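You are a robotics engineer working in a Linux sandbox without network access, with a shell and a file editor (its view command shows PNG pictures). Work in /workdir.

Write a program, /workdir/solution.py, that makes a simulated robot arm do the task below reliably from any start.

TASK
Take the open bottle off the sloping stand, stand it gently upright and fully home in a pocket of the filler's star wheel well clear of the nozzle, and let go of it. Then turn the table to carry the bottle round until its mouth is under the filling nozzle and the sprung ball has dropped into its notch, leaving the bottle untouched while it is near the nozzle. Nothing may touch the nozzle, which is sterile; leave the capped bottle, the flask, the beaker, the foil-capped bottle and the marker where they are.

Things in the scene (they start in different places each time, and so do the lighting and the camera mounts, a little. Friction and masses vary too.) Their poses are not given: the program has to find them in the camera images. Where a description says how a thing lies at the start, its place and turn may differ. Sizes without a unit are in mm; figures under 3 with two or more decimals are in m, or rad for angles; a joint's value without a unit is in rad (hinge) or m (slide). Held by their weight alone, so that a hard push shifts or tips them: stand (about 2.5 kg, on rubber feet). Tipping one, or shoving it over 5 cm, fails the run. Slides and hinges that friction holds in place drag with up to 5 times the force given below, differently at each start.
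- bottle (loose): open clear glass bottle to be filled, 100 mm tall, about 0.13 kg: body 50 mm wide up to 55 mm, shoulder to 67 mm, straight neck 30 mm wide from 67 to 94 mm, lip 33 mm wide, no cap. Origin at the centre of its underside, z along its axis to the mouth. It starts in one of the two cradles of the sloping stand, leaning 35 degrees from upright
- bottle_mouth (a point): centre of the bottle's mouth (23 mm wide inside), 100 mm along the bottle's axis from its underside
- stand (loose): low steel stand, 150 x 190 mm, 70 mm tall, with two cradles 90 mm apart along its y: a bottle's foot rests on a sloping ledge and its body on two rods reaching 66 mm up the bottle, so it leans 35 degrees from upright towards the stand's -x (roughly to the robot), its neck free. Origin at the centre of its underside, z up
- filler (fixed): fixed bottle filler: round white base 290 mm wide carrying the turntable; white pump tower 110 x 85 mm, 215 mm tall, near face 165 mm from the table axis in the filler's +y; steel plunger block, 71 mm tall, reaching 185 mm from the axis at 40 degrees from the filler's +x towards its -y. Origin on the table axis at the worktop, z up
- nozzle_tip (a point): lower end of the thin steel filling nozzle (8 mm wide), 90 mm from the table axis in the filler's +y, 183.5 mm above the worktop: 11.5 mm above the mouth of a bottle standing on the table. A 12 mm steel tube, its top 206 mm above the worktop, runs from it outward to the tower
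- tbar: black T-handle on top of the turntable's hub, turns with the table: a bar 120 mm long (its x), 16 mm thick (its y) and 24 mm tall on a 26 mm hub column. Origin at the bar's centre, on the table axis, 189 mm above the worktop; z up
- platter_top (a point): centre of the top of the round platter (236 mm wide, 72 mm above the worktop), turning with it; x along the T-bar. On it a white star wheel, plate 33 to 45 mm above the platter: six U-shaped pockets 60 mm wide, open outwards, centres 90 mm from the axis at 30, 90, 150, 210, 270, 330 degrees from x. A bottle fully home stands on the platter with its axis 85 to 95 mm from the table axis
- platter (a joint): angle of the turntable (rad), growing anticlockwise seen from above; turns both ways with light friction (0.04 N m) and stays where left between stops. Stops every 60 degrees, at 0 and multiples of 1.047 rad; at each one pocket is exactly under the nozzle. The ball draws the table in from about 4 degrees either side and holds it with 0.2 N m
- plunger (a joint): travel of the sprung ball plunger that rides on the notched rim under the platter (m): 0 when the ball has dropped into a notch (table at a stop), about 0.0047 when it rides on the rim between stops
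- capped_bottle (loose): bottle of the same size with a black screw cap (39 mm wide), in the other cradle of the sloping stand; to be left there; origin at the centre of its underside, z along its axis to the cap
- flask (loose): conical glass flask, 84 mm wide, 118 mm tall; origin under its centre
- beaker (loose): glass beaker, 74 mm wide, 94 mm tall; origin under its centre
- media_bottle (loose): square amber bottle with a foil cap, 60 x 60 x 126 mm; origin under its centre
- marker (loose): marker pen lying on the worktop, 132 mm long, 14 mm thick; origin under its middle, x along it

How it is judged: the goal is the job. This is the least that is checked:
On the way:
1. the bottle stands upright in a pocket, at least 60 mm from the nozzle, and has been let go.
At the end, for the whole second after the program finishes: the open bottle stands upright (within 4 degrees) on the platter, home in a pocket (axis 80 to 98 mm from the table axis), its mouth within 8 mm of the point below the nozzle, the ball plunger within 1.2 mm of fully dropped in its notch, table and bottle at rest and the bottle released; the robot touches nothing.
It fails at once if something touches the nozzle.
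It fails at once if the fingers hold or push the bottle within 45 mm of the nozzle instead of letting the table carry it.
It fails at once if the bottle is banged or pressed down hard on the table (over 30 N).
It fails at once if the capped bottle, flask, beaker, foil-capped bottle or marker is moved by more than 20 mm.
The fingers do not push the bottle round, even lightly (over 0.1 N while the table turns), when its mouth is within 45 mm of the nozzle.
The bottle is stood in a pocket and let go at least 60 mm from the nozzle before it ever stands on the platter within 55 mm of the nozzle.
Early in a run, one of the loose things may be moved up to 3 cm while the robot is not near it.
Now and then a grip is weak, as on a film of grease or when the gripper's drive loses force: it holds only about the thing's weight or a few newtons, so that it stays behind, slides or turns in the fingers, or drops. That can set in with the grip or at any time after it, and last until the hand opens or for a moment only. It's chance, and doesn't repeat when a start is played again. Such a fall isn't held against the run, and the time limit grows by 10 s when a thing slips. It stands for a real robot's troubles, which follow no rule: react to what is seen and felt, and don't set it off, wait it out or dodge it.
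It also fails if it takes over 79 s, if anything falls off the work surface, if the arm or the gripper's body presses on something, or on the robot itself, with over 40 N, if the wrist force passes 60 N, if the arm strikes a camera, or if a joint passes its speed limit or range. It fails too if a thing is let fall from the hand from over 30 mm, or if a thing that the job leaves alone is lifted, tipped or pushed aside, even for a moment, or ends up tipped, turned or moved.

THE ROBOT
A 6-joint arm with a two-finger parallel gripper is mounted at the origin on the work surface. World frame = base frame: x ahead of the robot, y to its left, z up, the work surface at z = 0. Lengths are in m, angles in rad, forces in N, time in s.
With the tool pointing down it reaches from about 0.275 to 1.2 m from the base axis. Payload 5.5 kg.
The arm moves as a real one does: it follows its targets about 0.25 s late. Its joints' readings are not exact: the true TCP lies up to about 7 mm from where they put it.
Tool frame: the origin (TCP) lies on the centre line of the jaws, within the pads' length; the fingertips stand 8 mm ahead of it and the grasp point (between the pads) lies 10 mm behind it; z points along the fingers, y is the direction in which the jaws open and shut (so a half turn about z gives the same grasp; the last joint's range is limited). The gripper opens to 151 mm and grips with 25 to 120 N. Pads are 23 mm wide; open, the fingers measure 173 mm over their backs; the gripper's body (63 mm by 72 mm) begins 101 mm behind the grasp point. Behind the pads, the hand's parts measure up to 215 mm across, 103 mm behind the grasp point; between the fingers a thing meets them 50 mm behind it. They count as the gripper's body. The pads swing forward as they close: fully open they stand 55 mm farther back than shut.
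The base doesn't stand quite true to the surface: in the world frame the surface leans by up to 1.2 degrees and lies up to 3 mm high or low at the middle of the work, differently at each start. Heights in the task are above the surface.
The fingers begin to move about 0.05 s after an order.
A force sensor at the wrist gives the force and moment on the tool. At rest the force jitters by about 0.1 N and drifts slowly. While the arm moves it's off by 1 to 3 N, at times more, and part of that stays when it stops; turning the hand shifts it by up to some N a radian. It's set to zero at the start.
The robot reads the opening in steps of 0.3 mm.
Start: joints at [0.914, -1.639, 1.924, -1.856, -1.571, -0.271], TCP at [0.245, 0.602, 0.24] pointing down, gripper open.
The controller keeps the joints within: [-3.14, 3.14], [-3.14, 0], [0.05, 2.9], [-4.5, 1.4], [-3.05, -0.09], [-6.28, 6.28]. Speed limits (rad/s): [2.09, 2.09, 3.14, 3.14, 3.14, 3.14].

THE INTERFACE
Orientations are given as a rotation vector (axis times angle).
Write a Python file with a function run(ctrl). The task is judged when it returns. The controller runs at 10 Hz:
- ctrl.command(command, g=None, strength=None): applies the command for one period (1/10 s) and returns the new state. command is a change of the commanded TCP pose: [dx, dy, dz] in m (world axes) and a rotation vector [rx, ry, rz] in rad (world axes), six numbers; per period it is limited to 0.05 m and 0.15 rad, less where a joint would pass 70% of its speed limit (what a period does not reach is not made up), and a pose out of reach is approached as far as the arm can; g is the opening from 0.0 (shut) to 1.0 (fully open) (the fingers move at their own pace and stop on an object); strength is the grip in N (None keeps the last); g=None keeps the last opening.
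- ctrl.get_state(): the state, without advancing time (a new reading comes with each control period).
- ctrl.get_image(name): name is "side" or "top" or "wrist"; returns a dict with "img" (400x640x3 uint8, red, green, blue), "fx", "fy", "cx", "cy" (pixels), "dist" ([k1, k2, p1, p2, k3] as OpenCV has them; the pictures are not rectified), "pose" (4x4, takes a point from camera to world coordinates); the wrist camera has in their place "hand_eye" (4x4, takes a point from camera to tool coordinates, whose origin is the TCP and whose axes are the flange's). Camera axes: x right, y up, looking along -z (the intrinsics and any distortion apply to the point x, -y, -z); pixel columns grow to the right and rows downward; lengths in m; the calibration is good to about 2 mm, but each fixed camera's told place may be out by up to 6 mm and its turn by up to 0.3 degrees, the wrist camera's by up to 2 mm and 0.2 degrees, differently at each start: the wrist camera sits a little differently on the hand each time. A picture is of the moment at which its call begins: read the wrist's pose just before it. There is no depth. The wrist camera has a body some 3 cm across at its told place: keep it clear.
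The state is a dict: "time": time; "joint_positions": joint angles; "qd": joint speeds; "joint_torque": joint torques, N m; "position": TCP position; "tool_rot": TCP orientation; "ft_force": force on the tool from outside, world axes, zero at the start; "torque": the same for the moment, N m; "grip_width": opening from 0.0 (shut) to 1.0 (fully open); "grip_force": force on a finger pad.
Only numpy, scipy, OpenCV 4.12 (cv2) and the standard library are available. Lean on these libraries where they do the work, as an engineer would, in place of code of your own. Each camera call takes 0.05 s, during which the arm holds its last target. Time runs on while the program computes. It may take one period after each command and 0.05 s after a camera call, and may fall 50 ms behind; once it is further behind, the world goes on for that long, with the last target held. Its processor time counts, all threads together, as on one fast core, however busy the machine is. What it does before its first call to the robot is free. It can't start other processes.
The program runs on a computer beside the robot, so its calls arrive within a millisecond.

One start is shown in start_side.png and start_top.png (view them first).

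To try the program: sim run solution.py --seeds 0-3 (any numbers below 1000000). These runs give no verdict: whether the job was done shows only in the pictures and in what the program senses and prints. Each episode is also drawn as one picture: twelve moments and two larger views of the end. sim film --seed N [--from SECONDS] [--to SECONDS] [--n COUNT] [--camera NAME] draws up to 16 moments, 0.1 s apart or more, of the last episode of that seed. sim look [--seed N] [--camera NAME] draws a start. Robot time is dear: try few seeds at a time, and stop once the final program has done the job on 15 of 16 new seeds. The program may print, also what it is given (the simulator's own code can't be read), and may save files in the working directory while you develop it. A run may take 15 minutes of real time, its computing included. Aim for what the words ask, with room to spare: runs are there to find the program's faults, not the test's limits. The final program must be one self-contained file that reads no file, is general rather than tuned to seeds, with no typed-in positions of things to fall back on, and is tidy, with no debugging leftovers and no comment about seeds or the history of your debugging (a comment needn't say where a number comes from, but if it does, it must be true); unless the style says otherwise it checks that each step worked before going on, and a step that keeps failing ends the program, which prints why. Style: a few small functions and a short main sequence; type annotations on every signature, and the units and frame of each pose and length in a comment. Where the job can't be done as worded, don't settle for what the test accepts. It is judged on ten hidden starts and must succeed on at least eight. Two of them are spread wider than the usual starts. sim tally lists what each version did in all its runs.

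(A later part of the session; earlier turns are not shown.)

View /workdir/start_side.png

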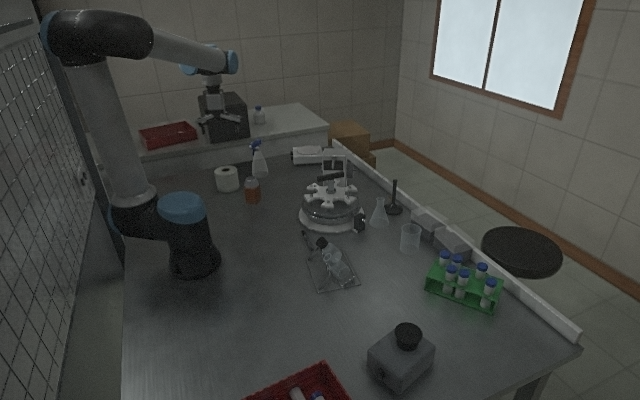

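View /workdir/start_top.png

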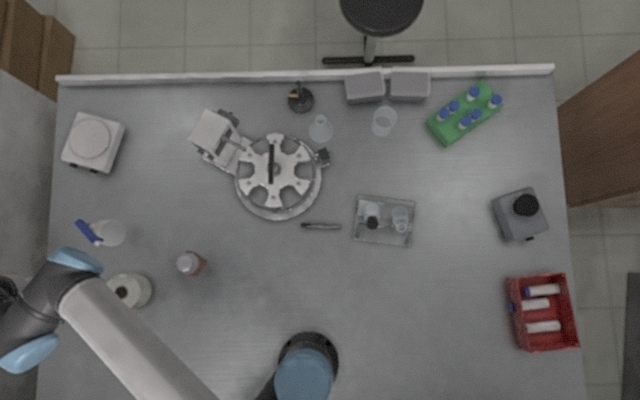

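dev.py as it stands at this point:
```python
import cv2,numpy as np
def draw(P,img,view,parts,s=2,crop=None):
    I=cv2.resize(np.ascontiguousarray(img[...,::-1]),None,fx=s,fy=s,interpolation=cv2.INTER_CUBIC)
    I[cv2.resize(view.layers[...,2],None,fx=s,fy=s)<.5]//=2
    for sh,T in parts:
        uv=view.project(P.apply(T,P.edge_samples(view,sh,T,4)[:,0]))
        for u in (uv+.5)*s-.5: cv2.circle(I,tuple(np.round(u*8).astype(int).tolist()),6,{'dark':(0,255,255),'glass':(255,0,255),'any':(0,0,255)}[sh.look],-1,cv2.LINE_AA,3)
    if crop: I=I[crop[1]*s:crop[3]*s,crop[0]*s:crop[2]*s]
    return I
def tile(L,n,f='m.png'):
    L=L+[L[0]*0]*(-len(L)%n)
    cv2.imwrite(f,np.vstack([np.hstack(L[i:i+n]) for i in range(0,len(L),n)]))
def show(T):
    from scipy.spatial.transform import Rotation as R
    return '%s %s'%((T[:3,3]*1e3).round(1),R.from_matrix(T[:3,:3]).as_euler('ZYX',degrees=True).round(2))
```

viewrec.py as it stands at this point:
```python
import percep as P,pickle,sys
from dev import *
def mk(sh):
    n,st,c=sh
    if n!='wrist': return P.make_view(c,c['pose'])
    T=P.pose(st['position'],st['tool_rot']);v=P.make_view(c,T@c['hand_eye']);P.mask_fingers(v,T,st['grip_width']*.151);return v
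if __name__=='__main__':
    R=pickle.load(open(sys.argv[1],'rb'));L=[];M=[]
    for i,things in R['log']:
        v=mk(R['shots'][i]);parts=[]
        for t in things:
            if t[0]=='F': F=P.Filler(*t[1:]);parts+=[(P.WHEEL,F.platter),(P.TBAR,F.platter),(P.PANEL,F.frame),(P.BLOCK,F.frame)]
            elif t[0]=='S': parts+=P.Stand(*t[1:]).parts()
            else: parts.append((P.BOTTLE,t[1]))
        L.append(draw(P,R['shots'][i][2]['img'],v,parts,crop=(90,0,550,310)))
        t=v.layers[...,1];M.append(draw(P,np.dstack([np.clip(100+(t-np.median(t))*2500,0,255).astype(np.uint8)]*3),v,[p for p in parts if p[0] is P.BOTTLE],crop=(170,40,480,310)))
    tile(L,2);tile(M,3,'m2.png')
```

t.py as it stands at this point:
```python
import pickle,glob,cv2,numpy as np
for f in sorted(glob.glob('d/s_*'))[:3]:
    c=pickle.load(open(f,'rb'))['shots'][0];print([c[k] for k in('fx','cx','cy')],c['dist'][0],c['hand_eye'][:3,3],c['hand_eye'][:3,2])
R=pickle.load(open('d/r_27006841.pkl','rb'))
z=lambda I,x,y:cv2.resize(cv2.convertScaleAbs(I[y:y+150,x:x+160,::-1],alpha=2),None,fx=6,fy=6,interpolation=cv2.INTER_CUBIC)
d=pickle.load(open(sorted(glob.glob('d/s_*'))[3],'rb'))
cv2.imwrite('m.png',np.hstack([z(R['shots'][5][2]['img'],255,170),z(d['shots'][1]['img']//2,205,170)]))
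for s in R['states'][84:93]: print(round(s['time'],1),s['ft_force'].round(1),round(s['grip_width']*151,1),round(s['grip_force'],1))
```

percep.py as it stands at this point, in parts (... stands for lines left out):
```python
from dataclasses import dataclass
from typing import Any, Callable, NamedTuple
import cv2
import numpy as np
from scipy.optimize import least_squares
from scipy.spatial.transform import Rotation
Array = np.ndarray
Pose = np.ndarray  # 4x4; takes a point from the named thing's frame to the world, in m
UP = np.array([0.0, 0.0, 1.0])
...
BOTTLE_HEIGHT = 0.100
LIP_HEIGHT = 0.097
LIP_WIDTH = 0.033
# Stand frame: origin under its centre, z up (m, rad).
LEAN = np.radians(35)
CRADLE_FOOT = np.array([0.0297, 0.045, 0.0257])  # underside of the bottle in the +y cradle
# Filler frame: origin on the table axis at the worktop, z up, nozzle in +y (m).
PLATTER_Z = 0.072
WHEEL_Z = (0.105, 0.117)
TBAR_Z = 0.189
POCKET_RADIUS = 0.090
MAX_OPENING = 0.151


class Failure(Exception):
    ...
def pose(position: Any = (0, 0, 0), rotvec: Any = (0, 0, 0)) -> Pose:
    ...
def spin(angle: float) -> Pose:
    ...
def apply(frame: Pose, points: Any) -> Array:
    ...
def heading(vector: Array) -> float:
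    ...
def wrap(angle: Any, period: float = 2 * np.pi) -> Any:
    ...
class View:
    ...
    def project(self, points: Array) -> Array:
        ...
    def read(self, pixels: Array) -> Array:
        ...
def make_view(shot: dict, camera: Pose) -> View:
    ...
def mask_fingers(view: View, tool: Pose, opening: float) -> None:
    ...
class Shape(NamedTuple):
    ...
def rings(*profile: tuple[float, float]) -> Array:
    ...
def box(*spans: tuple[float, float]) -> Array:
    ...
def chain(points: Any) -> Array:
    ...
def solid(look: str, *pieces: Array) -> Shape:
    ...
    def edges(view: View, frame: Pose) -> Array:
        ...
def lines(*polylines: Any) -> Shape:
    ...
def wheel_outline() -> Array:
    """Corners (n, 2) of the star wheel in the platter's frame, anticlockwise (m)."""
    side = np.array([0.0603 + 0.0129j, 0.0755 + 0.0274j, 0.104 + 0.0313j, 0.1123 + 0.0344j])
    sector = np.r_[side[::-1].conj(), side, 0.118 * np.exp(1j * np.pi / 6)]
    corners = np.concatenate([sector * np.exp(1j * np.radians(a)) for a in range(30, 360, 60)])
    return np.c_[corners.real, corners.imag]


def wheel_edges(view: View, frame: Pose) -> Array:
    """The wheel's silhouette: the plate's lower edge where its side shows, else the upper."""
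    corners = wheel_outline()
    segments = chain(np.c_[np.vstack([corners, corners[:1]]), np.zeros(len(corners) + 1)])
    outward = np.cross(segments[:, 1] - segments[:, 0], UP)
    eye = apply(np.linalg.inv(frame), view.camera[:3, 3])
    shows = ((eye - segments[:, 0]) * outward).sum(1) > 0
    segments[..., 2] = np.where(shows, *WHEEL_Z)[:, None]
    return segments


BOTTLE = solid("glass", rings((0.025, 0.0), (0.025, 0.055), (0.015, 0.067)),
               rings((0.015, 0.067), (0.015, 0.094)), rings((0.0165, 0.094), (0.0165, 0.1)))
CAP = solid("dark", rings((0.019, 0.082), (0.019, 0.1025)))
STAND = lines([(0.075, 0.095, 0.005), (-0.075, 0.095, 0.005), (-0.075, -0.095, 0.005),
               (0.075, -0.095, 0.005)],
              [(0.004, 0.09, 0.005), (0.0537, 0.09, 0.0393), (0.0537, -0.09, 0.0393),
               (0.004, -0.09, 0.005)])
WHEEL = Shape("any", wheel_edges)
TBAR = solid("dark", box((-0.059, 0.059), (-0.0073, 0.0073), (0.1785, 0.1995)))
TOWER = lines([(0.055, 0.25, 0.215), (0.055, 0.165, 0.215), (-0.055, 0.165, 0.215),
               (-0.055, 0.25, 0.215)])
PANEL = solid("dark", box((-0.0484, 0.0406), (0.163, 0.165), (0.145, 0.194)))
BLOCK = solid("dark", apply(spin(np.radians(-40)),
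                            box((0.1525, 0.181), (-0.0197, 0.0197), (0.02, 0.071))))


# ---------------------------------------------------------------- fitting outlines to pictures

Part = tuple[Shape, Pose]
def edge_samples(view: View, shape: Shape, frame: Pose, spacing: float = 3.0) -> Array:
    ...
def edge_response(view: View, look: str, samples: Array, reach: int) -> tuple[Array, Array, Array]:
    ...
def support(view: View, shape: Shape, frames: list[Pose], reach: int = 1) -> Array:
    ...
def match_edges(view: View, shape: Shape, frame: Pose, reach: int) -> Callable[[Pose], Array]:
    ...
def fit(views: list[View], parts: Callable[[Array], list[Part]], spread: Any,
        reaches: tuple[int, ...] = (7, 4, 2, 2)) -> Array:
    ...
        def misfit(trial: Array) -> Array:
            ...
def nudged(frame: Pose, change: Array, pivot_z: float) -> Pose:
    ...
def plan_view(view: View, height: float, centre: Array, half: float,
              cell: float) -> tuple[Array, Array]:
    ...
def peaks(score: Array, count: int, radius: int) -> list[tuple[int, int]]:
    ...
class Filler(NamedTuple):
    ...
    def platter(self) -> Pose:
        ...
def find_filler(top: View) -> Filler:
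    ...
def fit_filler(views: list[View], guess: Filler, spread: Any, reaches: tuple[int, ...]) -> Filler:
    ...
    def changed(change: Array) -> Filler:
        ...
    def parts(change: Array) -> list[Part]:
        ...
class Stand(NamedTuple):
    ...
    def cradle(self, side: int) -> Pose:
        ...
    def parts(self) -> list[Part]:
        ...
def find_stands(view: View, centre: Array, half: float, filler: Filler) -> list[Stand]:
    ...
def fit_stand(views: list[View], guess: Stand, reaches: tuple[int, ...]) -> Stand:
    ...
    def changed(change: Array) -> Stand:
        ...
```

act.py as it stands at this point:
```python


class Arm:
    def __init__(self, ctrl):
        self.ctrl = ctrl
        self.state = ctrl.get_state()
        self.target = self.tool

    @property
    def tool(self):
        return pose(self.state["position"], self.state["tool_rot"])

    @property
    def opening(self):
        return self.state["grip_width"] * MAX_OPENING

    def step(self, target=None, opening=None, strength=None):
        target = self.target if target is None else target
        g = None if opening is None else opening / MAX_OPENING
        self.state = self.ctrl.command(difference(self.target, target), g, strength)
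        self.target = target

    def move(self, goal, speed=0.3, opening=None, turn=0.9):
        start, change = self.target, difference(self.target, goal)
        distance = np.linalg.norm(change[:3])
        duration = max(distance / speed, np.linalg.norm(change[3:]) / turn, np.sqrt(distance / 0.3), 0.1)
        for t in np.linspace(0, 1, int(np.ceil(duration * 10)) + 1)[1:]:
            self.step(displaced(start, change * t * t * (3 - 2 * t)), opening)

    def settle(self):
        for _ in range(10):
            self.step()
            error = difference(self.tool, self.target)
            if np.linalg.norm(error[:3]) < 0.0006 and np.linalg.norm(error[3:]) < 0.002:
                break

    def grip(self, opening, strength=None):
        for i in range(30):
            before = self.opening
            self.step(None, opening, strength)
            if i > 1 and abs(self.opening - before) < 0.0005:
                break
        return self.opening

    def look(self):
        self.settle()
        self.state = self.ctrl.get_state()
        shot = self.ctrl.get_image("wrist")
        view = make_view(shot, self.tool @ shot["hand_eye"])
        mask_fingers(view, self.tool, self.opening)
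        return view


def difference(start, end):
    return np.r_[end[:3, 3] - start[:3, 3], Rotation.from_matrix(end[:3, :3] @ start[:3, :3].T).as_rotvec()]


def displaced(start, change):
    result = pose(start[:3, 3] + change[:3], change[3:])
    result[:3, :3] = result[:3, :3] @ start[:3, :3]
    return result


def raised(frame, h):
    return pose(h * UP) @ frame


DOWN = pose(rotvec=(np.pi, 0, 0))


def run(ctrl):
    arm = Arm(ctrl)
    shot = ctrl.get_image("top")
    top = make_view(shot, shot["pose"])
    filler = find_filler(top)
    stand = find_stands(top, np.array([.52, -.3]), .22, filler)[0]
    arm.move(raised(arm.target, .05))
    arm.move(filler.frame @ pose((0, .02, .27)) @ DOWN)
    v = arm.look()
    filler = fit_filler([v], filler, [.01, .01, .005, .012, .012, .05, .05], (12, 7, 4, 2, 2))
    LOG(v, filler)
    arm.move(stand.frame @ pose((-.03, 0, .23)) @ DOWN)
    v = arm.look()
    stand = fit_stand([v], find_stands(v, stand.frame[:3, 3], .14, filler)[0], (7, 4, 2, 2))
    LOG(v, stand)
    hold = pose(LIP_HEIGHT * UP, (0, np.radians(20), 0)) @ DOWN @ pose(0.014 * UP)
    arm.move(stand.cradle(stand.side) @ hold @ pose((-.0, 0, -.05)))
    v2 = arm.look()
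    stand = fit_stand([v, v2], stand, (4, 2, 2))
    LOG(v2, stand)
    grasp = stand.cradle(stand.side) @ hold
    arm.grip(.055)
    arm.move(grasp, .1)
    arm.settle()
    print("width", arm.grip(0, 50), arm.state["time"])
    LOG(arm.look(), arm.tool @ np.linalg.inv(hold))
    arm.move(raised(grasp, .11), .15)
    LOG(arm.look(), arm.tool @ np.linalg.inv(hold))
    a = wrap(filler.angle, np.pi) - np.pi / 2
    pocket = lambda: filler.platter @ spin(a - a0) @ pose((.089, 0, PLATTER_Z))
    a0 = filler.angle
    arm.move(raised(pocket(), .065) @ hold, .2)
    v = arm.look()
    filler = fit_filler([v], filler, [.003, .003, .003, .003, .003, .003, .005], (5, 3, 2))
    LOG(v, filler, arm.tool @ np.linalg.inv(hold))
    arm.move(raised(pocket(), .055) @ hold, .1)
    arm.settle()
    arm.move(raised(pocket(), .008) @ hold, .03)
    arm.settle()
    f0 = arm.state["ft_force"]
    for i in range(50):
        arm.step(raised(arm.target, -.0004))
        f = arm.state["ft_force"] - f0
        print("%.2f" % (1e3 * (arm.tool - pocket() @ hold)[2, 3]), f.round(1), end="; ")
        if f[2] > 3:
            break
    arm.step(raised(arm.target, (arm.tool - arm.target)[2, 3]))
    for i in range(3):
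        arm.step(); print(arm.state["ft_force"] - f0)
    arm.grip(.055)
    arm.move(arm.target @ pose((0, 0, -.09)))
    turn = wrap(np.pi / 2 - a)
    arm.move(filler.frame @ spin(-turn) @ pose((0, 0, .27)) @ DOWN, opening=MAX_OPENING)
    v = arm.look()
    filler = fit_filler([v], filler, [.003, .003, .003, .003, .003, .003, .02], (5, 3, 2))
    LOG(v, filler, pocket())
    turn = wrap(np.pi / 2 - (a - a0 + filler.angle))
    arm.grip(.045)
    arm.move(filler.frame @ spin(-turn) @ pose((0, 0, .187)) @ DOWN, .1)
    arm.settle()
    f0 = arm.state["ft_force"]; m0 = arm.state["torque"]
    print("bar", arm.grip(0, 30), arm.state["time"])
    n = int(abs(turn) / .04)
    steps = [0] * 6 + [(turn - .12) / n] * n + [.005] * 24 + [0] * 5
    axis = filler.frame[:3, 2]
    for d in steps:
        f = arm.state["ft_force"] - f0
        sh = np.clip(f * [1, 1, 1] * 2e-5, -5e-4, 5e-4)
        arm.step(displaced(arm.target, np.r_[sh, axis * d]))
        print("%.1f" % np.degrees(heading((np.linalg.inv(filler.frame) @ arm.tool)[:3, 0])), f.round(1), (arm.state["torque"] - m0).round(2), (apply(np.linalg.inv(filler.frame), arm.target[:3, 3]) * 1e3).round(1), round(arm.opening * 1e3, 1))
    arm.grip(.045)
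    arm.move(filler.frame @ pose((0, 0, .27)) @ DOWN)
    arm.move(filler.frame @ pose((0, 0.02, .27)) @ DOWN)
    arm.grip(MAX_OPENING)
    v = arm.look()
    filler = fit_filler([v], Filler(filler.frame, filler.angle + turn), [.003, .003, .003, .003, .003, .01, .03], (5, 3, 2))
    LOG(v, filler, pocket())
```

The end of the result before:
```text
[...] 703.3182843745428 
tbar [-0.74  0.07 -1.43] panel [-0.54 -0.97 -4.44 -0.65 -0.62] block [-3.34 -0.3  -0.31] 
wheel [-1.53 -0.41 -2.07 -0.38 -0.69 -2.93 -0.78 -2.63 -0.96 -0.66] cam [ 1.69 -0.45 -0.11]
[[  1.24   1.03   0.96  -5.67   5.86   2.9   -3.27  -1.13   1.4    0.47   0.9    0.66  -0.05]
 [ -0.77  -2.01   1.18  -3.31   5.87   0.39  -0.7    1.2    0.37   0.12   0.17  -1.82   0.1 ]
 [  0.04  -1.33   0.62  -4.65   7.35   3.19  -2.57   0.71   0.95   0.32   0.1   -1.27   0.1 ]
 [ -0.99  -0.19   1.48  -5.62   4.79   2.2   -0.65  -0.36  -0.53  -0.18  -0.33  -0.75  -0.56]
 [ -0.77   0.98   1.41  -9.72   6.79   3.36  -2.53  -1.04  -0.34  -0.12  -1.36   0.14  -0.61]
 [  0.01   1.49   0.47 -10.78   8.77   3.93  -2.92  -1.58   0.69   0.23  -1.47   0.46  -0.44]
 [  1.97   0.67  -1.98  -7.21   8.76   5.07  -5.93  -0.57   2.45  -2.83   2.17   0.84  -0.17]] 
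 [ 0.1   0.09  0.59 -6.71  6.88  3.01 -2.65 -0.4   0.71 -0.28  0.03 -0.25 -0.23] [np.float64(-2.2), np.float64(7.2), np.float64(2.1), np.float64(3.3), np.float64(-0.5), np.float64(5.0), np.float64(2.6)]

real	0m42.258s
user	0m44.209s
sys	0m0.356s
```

```bash
cd /workdir; cat > t.py <<'E'
import percep as P,pickle
from dev import *
from viewrec import mk
np.set_printoptions(suppress=True,precision=2)
R=pickle.load(open('d/r_27006841.pkl','rb'))
S=P.Stand(*R['log'][2][1][0][1:]);print(show(S.frame))
V=[mk(R['shots'][i]) for i,_ in R['log']]
for k in (1,2,3):
    s=P.fit_stand([V[k]],S,(4,3,2,2));print(k,show(s.frame),show(s.cradle(s.side)))
for ks in ([1],[2],[3],[1,2,3]):
    B=S.cradle(S.side);x=P.fit([V[k] for k in ks],lambda c:[(P.BOTTLE,P.nudged(B,c,0))],[.01,.01,.02,.01,.01,1e-6],(5,3,2,2));print('bottle',ks,x*1e3)
for k in (3,4,5):
    B=R['log'][k][1][-1][1];x=P.fit([V[k]],lambda c:[(P.BOTTLE,P.nudged(B,c,0))],[.01,.01,.02,.01,.01,1e-6],(5,3,2,2));print('held',k,x*1e3)
F=P.Filler(*R['log'][0][1][0][1:])
for k in (0,5,6):
    f=P.fit_filler([V[k]],F,[.01,.01,.02,.012,.012,.05,.05],(5,3,2,2));print(k,show(f.frame))
B=f.platter@P.spin(-np.pi/2)@P.pose((.089,0,.072));print(P.fit([V[6]],lambda c:[(P.BOTTLE,P.nudged(B,c,0))],[.01,.01,.001,.001,.001,1e-6],(5,3,2,2))*1e3)
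E
python3 t.py
```

```text
[ 475.4 -287.3    4.5] [ 3.69 -0.51  0.61]
1 [ 476.2 -286.7    6. ] [ 3.34 -0.67  0.66] [ 508.2 -330.2   31.5] [  2.88 -35.67   0.81]
2 [ 475.2 -287.5    4.9] [ 3.77 -0.47  0.69] [ 507.6 -330.8   30.3] [  3.29 -35.47   0.85]
3 [ 473.4 -288.     6.1] [2.89 0.22 0.55] [ 505.4 -331.7   31.2] [  2.5  -34.77   0.68]
bottle [1] [-1.35 -0.01 -0.42 -7.19  4.22  0.  ]
bottle [2] [-2.73 -0.61 -1.97 -5.31  7.59  0.  ]
bottle [3] [ 0.09 -0.8   4.82 -3.39  0.28  0.  ]
bottle [1, 2, 3] [-2.78 -0.82 -1.63 -8.45 11.39  0.  ]
held 3 [-0.09 -0.66  4.77 -3.21  0.3   0.  ]
held 4 [-2.31 -0.6   1.85  4.7  -4.83 -0.  ]
held 5 [ -7.91  -0.6  -11.96   1.21  -3.01   0.  ]
0 [508.4  30.7   4.6] [-42.66  -0.53   1.2 ]
5 [508.2  34.1   5.5] [-42.32   0.84   1.49]
6 [509.9  30.6   4. ] [-42.19   0.47   0.36]
[-1.06  0.28 -0.44  0.01 -0.06  0.  ]
```

```bash
cd /workdir; python3 - <<'E'
s=open('percep.py').read()
s=s.replace("[0.0603 + 0.0129j, 0.0755 + 0.0274j, 0.104 + 0.0313j, 0.1123 + 0.0344j]","[0.0593 + 0.0126j, 0.0742 + 0.0274j, 0.104 + 0.0307j, 0.1105 + 0.0338j]").replace("0.118 * np.exp","0.1165 * np.exp")
s=s.replace("WHEEL_Z = (0.105, 0.117)","WHEEL_Z = (0.104, 0.116)").replace("box((-0.059, 0.059), (-0.0073, 0.0073), (0.1785, 0.1995))","box((-0.0588, 0.0588), (-0.0074, 0.0074), (0.18, 0.198))")
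s=s.replace("box((-0.0484, 0.0406), (0.163, 0.165), (0.145, 0.194))","box((-0.0483, 0.0397), (0.163, 0.165), (0.142, 0.1895))").replace("box((0.1525, 0.181), (-0.0197, 0.0197)","box((0.1512, 0.179), (-0.0194, 0.0194)")
open('percep.py','w').write(s)
s=open('act.py').read()
s=s.replace("    arm.move(raised(grasp, .11), .15)\n","    arm.move(displaced(grasp, np.r_[stand.cradle(1)[:3,2]*.03,0,0,0]), .1)\n    arm.move(raised(arm.target, .09), .15)\n")
s=s.replace("raised(pocket(), .008)","raised(pocket(), .012)").replace("-.0004","-.0006")
a=s.index("    arm.grip(.045)\n    arm.move(filler.frame @ spin(-turn)");b=s.index("    arm.grip(.045)\n    arm.move(filler.frame @ pose")
s=s[:a]+'''    arm.grip(.035)
    arm.move(filler.frame @ spin(-turn) @ pose((0, 0, .195)) @ DOWN, .1)
    arm.settle()
    f0 = arm.state["ft_force"]; m0 = arm.state["torque"]
    n = int(abs(turn) / .05)
    steps = [0] * 12 + [(turn - .15) / n] * n + [.01] * 32 + [0] * 4 + [-.01]*34+[0]*3+[.01]*19+[0]*5
    axis = filler.frame[:3, 2]
    for i,d in enumerate(steps):
        f = arm.state["ft_force"] - f0
        sh = np.clip(f * [1, 1, 1] * 2e-5, -5e-4, 5e-4)
        arm.step(displaced(arm.target, np.r_[sh, axis * d]), 0, 25 if i<6 else 60)
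        if i<14: print(f.round(1),round(arm.opening*1e3,1),round(arm.state['grip_force']))
        TR.append((np.degrees(heading((np.linalg.inv(filler.frame) @ arm.tool)[:3, 0])),(arm.state["torque"] - m0)[2],np.linalg.norm(f)))
    print((apply(np.linalg.inv(filler.frame), arm.target[:3, 3]) * 1e3).round(1));_REC['tr']=TR
'''+s[b:]
s+="TR=[]\n"
open('act.py','w').write(s)
E
cat percep.py act.py wrap.py > try.py; time sim run try.py --seeds 1,9,13 | tee log.txt; cat > plot.py <<'E'
import pickle,re,cv2,numpy as np
L=[]
for f in re.findall(r'd/r_\S+',open('log.txt').read()):
    T=np.array(pickle.load(open(f,'rb'))['tr']);I=np.full((400,1600,3),255,np.uint8)
    for a in np.arange(-1,1.1,.2): cv2.line(I,(0,int(200-a*200)),(1600,int(200-a*200)),(200,200,200))
    for a in range(-12,13,2): cv2.line(I,(1250+a*25,0),(1250+a*25,400),(200,200,200) if a else (0,0,0))
    cv2.polylines(I,[np.c_[np.clip(T[:,0],-170,20)*5+860,200-T[:,1]*200].astype(np.int32)],False,(255,0,0))
    U=T[np.abs(T[:,0])<12]
    cv2.polylines(I,[np.c_[U[:,0]*25+1250,200-U[:,1]*200].astype(np.int32)],False,(0,0,255));L.append(I)
cv2.imwrite('m.png',np.vstack(L))
E
python3 plot.py
```

View /workdir/m.png

```text
seed 1: ran (44.63 s, 0.07 s of it while the program computed)
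  peaks (forces smoothed over 0.04 s; joint_speed as a share of its limit): {'wrist_N': 17.48, 'joint_speed': 0.51}
  printed:
    F [504.2 211.    4.8] [3.03 0.58 0.16] angle 23.22
    S [ 522.5 -417.3    3.2] [-36.51   0.6   -0.87] 1
    S [ 522.5 -417.2    3.4] [-36.53   0.76  -0.97] 1
    width 0.0273782625994695 9.075
    F [506.1 209.7   5.5] [3.09 0.82 0.26] angle 23.00
    12.13 [0.1 0.1 0.4]; 11.82 [-0.1  0.3  0.5]; 11.39 [-0.1  0.1  0.2]; 10.88 [0.1 0.1 0.4]; 10.32 [-0.1  0.   0.5]; 9.74 [-0.1  0.3  0.4]; 9.16 [-0.1  0.4  0.1]; 8.55 [-0.   0.1  0. ]; 7.95 [0.  0.1 0.1]; 7.36 [0.3 0.1 0.4]; 6.75 [-0.   0.3  0.4]; 6.17 [0.2 0.8 0.2]; 5.54 [0.2 0.6 0.3]; 4.97 [0.3 0.5 0.4]; 4.35 [0.1 0.5 0.3]; 3.75 [0.2 0.2 0.5]; 3.17 [ 0.  -0.1  0.7]; 2.57 [0.3 0.  0.5]; 1.96 [0.  0.1 0.7]; 1.36 [-0.2  0.1  0.7]; 0.77 [-0.  -0.4  0.8]; 0.56 [-3.8 -2.5 14.2]; [-2.94065483 -1.06986214 12.94150856]
    [-1.22295734 -0.69174496  7.71033466]
    [-0.25091396 -0.54647865  4.63247275]
    F [506.1 209.7   5.3] [3.37 0.7  0.09] angle 23.04
    [0. 0. 0.] 28.8 0
    [-0.4 -0.2  0.1] 14.2 25
    [-10.3   4.    7.4] 14.2 26
    [-5.7  4.1  7.1] 14.2 26
    [-4.   4.1  5.2] 14.2 25
    [-1.8  3.9  2.5] 14.2 25
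    [ 0.2  3.7 -0.4] 11.2 65
    [-4.   2.1  8. ] 11.2 64
    [-3.1  1.6  6.6] 11.2 64
    [-1.5  1.3  4.4] 10.9 64
    [0.4 1.3 2.1] 10.9 63
    [ 2.   1.4 -0.1] 10.9 63
    [ 2.9  1.3 -1.7] 10.9 63
    [ 3.5  1.  -1.9] 10.9 63
    [ -1.1   0.4 195.8]
    F [504.3 211.3   4.8] [2.98 0.55 0.25] angle 180.49
    d/r_29345362.pkl
seed 9: ran (44.37 s, 0.12 s of it while the program computed)
  peaks (forces smoothed over 0.04 s; joint_speed as a share of its limit): {'wrist_N': 18.43, 'joint_speed': 0.49}
  printed:
    F [606.1 156.2   2. ] [-5.42 -0.05 -0.39] angle 38.32
    S [ 462.8 -338.3    6.7] [-20.73  -0.01  -0.71] -1
    S [ 462.  -338.6    5.6] [-20.68   0.06  -0.93] -1
    width 0.0273782625994695 9.2167
    F [605.8 154.8   2.9] [-5.33  0.08 -0.24] angle 37.96
    12.10 [-0.2 -0.2  0.2]; 11.79 [ 0.1 -0.   0.1]; 11.37 [-0.  -0.1  0.1]; 10.84 [-0.1 -0.1  0.1]; 10.30 [0.3 0.1 0.1]; 9.71 [-0.1  0.2 -0.1]; 9.13 [ 0.1 -0.2  0. ]; 8.54 [0.3 0.2 0.7]; 7.93 [ 0.2 -0.1  0.4]; 7.32 [0.  0.1 0.6]; 6.74 [0.2 0.  1. ]; 6.14 [-0.   0.4  0.4]; 5.55 [0.  0.5 0.8]; 4.93 [0.3 0.1 0.5]; 4.35 [-0.5  0.3  0.4]; 3.73 [0.1 0.2 0.8]; 3.14 [-0.1  0.3  0.5]; 2.55 [-0.   0.2  0.6]; 1.94 [0.1 0.4 0.3]; 1.32 [0.2 0.4 0. ]; 0.72 [0.  0.3 0.2]; 0.16 [0.2 0.9 0.4]; -0.24 [-0.4  0.6  7.5]; [-1.34166901  0.09359395  8.99823536]
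    [-0.54368155  0.34730005  6.00683591]
    [-0.27707576  0.22214476  4.51377687]
    F [603.4 159.1   2.1] [-5.31  0.43 -0.3 ] angle 38.07
    [0. 0. 0.] 28.8 0
    [-0.1  0.1 -0.2] 14.2 25
    [  3.8 -13.9  -1.1] 14.2 26
    [  3.9 -11.5   2.5] 14.2 27
    [  3.4 -10.9   3. ] 14.2 27
    [ 3.3 -9.8  3.3] 14.2 27
    [ 2.9 -8.4  3.1] 11.2 65
    [-1.5 -7.3 10.4] 11.2 65
    [-1.4 -5.8  9.7] 11.2 64
    [-0.2 -4.3  7.5] 11.2 64
    [ 1.5 -3.2  4.8] 11.2 64
    [ 3.4 -2.   2.1] 11.2 63
    [ 4.3 -1.1  0.4] 11.2 63
    [ 5.2 -0.7 -0.8] 11.2 63
    [  2.9  -1.  196.2]
    F [605.9 156.4   2.4] [-5.4   0.08 -0.26] angle 180.57
    d/r_30379052.pkl
seed 13: ran (45.75 s)
  peaks (forces smoothed over 0.04 s; joint_speed as a share of its limit): {'wrist_N': 21.98, 'joint_speed': 0.52}
  printed:
    F [571.  279.1   7.6] [-30.47   0.28   0.2 ] angle 14.30
    S [ 547.3 -454.7    3.6] [-5.54 -0.13  0.09] 1
    S [ 546.9 -454.7    3.7] [-5.62 -0.1   0.11] 1
    width 0.0270988925729443 9.9
    F [569.6 280.3   6.1] [-30.51   0.44   0.3 ] angle 14.25
    12.07 [0.2 0.2 0. ]; 11.77 [ 0.3 -0.   0.2]; 11.34 [0.5 0.2 0.2]; 10.84 [0.3 0.  0. ]; 10.26 [ 0.4  0.8 -0.1]; 9.69 [ 0.4  0.5 -0.2]; 9.11 [ 0.5  0.2 -0.3]; 8.49 [ 0.7  0.  -0.1]; 7.90 [ 0.6  0.2 -0.2]; 7.30 [ 0.6  0.1 -0. ]; 6.67 [ 0.8  0.2 -0.2]; 6.11 [ 0.8  0.  -0.1]; 5.49 [ 0.6  0.4 -0.6]; 4.89 [ 0.5  0.2 -0.1]; 4.31 [0.9 0.4 0.2]; 3.71 [ 0.5  0.3 -0.1]; 3.24 [0.  0.9 4.1]; [-0.96638508  1.18490681  6.69951635]
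    [-0.42649644  0.86697371  4.8014892 ]
    [-0.20248814  0.8358724   3.49067952]
    F [570.8 283.8   8.1] [-30.25   0.66   0.24] angle 14.07
    [0. 0. 0.] 28.8 0
    [0.1 0.2 0.2] 14.5 24
    [-13.3 -20.3  16.4] 14.2 25
    [ -8.9 -15.8  11.4] 14.2 24
    [ -6.  -14.4   7.8] 14.2 25
    [ -2.3 -12.    2.9] 14.2 25
    [ 1.2 -9.3 -1.4] 10.9 65
    [-1.5 -8.   4.5] 10.9 65
    [-0.2 -5.7  2.7] 10.9 65
    [ 1.2 -4.   1. ] 10.9 64
    [ 2.  -2.6 -0.6] 10.9 64
    [ 2.4 -1.7 -1.3] 10.9 64
    [ 2.5 -0.9 -1.3] 10.9 64
    [ 2.3 -0.4 -0.9] 10.9 65
    [  1.7  -1.7 195.9]
    F [570.7 279.1   7.7] [-30.43   0.31   0.19] angle 180.50
    d/r_31054757.pkl
seed 1 drawn, picture: /workdir/pics/film_48_1.png
seed 9 drawn, picture: /workdir/pics/film_48_9.png
seed 13 drawn, picture: /workdir/pics/film_48_13.png
3 run

real	1m12.657s
user	0m0.046s
sys	0m0.011s
```

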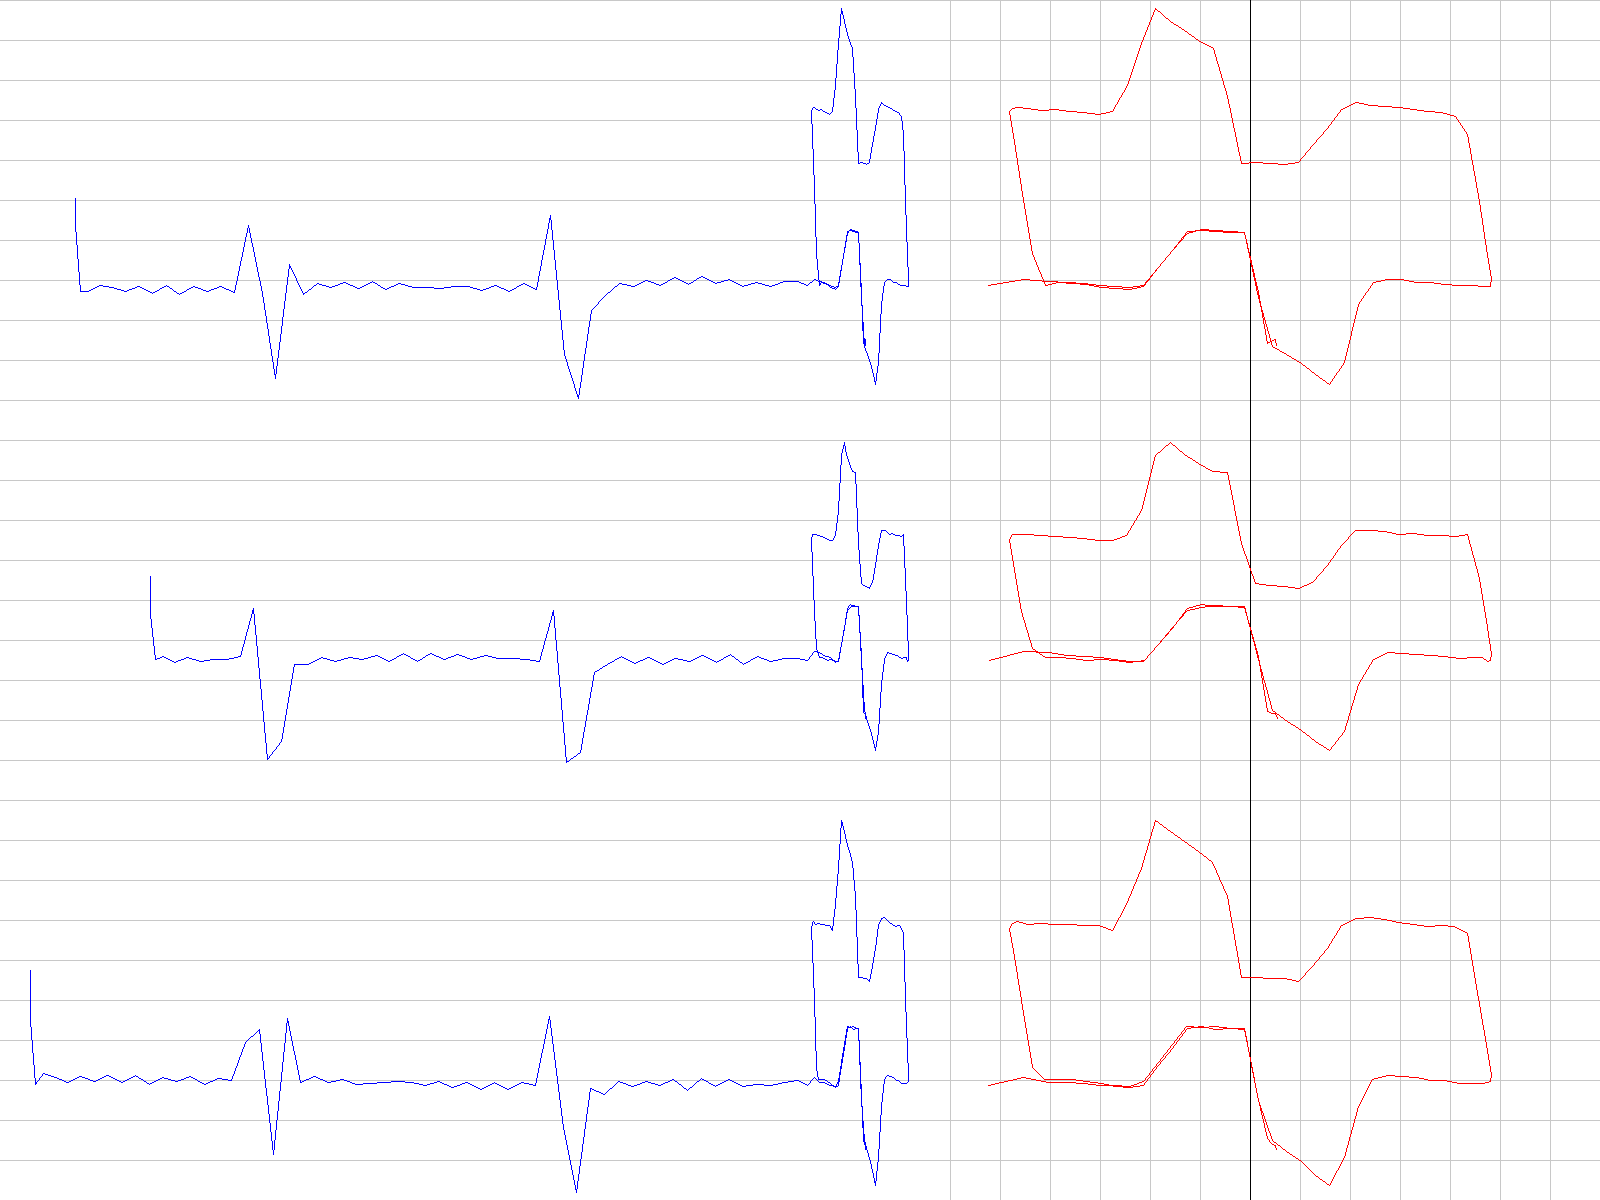

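```bash
cd /workdir; cat > t.py <<'E'
import percep as P,pickle,glob,time,re
from percep import *
from dev import *
np.set_printoptions(suppress=True,precision=2)
GT=[(446,-244),(473,-424),(494,-349),(473,-346),(503,-241),(548,-244),(503,-172),(431,-388),(476,-220),(458,-280),(629,-238),(494,-406),(599,-253),(524,-487),(497,-313),(596,-328)]
for gt,f in zip(GT,re.findall(r'd/g_\S+',open('grab.log').read())):
    d=pickle.load(open(f,'rb'));c=d['top'];view=make_view(c,c['pose']);filler=find_filler(view);side=make_view(d['side'],d['side']['pose'])
    cell=.003
    layers, points = plan_view(view, .102, np.array([.55,0]), .66, cell)
    grey = cv2.GaussianBlur(np.log1p(layers[..., 0]), (0, 0), 1)
    around = np.array([np.roll(grey, (round(9 * np.sin(a)), round(9 * np.cos(a))), (0, 1)) for a in np.arange(12) * np.pi / 6])
    inner=cv2.dilate(grey,cv2.getStructuringElement(cv2.MORPH_ELLIPSE,(7,7)))
    darkness = np.sort(around, 0)[:3].mean(0) - inner
    darkness[cv2.erode(layers[..., 2], np.ones((15, 15))) < 1] = 0
    darkness[np.linalg.norm(points[..., :2] - filler.frame[:2, 3], axis=2) < 0.19] = 0
    g=np.log(side.layers[...,0]);dog=cv2.dilate(cv2.morphologyEx(cv2.blur(g,(5,5)),cv2.MORPH_BLACKHAT,np.ones((17,17))),np.ones((9,9)))
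    out=[]
    for row,column in peaks(darkness,5,10):
        cap=points[row,column];best=[]
        for s in (-1,1):
            offset = apply(Stand(pose(), s).cradle(-s), 0.093 * UP)
            frames = [pose(cap) @ spin(heading(cap) + turn) @ pose(-offset) for turn in np.radians(np.arange(-75, 76, 2.5))]
            sc=support(view,STAND,frames,1);st=Stand(frames[sc.argmax()],s)
            best.append((sc.max()-np.median(sc),sc.max(),support(view,CAP,[st.cradle(-s)],1)[0]))
        u,v=side.project(cap).astype(int)
        out.append(('*' if np.linalg.norm(cap[:2]*1e3-gt)<15 else ' ')+str(np.array([darkness[row,column],*max(best),dog[v,u] if 0<=u<640 and 0<=v<400 else 0])))
    print(*out[:4])
E
python3 t.py
```

```text
*[0.75 0.36 0.85 1.   0.75]  [0.45 0.13 0.6  0.73 0.38]  [0.35 0.08 0.57 0.71 0.17]  [0.34 0.28 0.82 0.84 0.48]
 [0.4  0.08 0.6  0.85 0.09]  [0.23 0.13 0.65 0.95 0.07] *[0.23 0.33 0.9  0.95 0.65]  [0.23 0.11 0.61 0.73 0.29]
 [0.52 0.19 0.73 0.79 0.56] *[0.45 0.37 0.84 1.   1.52]  [0.38 0.26 0.66 0.82 0.  ]  [0.34 0.23 0.78 0.89 0.36]
 [0.51 0.1  0.61 0.81 0.58] *[0.51 0.42 0.93 1.   2.17]  [0.31 0.08 0.59 0.9  0.1 ]  [0.29 0.21 0.77 0.86 0.  ]
 [0.53 0.17 0.66 0.66 0.23] *[0.21 0.42 0.92 0.99 0.54]  [0.19 0.2  0.62 0.61 0.35]  [0.17 0.08 0.46 0.96 0.04]
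*[0.47 0.37 0.84 1.   0.75]  [0.35 0.27 0.91 0.89 0.83]  [0.35 0.09 0.6  0.91 0.12]  [0.35 0.2  0.77 0.93 0.77]
 [0.35 0.12 0.58 0.57 0.15] *[0.29 0.38 0.89 0.98 0.81]  [0.28 0.16 0.6  0.78 0.51]  [0.16 0.1  0.6  0.89 0.09]
*[0.59 0.42 0.93 1.   0.76]  [0.52 0.18 0.66 0.94 0.36]  [0.46 0.18 0.67 0.66 0.48]  [0.37 0.31 0.92 0.93 0.56]
*[0.61 0.35 0.87 1.   0.65]  [0.34 0.12 0.6  0.85 0.01]  [0.26 0.11 0.57 0.63 0.35]  [0.2  0.13 0.34 0.81 0.07]
*[0.63 0.38 0.87 1.   0.85]  [0.39 0.12 0.62 0.9  0.1 ]  [0.37 0.14 0.64 0.69 0.29]  [0.2  0.27 0.65 0.68 0.48]
*[0.44 0.34 0.82 0.99 0.72]  [0.33 0.12 0.61 0.67 0.09]  [0.3  0.13 0.63 0.74 0.23]  [0.27 0.11 0.73 0.93 0.01]
 [0.47 0.13 0.63 0.68 0.22]  [0.34 0.06 0.59 0.91 0.08]  [0.3  0.19 0.6  0.75 0.36] *[0.23 0.39 0.96 0.98 0.58]
*[0.63 0.34 0.88 1.   0.72]  [0.4  0.09 0.42 0.82 0.01]  [0.33 0.11 0.56 0.69 0.28]  [0.28 0.26 0.76 0.88 0.28]
*[0.56 0.34 0.85 1.   0.99]  [0.32 0.24 0.73 0.7  0.57]  [0.29 0.25 0.77 0.92 0.56]  [0.29 0.22 0.71 0.83 0.16]
*[0.67 0.37 0.97 1.   1.  ]  [0.32 0.18 0.79 0.96 0.03]  [0.28 0.15 0.67 0.9  0.05]  [0.27 0.1  0.65 0.84 0.31]
*[0.32 0.38 0.95 0.99 0.78]  [0.26 0.16 0.67 0.95 0.33]  [0.24 0.2  0.75 0.95 0.46]  [0.24 0.06 0.47 0.82 0.  ]
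```

```bash
cd /workdir; cat > t.py <<'E'
import percep as P,pickle,glob
from dev import *
from viewrec import mk
L=[]
for f in sorted(glob.glob('d/r_*')):
    R=pickle.load(open(f,'rb'))
    for k in (4,5,6):
        i,th=R['log'][k];v=mk(R['shots'][i]);v.layers[...,2]=1;t=v.layers[...,1];cr=(280,100,390,280) if k<6 else (190,90,300,270)
        g=R['shots'][i][2]['img'];g=cv2.convertScaleAbs(g,alpha=150/np.median(g[100:280,280:390]))
        L.append(draw(P,g,v,[],3,cr));L.append(draw(P,np.dstack([np.clip(100+(t-np.median(t[:240]))*3500,0,255).astype(np.uint8)]*3),v,[(P.BOTTLE,th[-1][1])],3,cr))
tile(L,6)
E
python3 t.py
```

View /workdir/m.png

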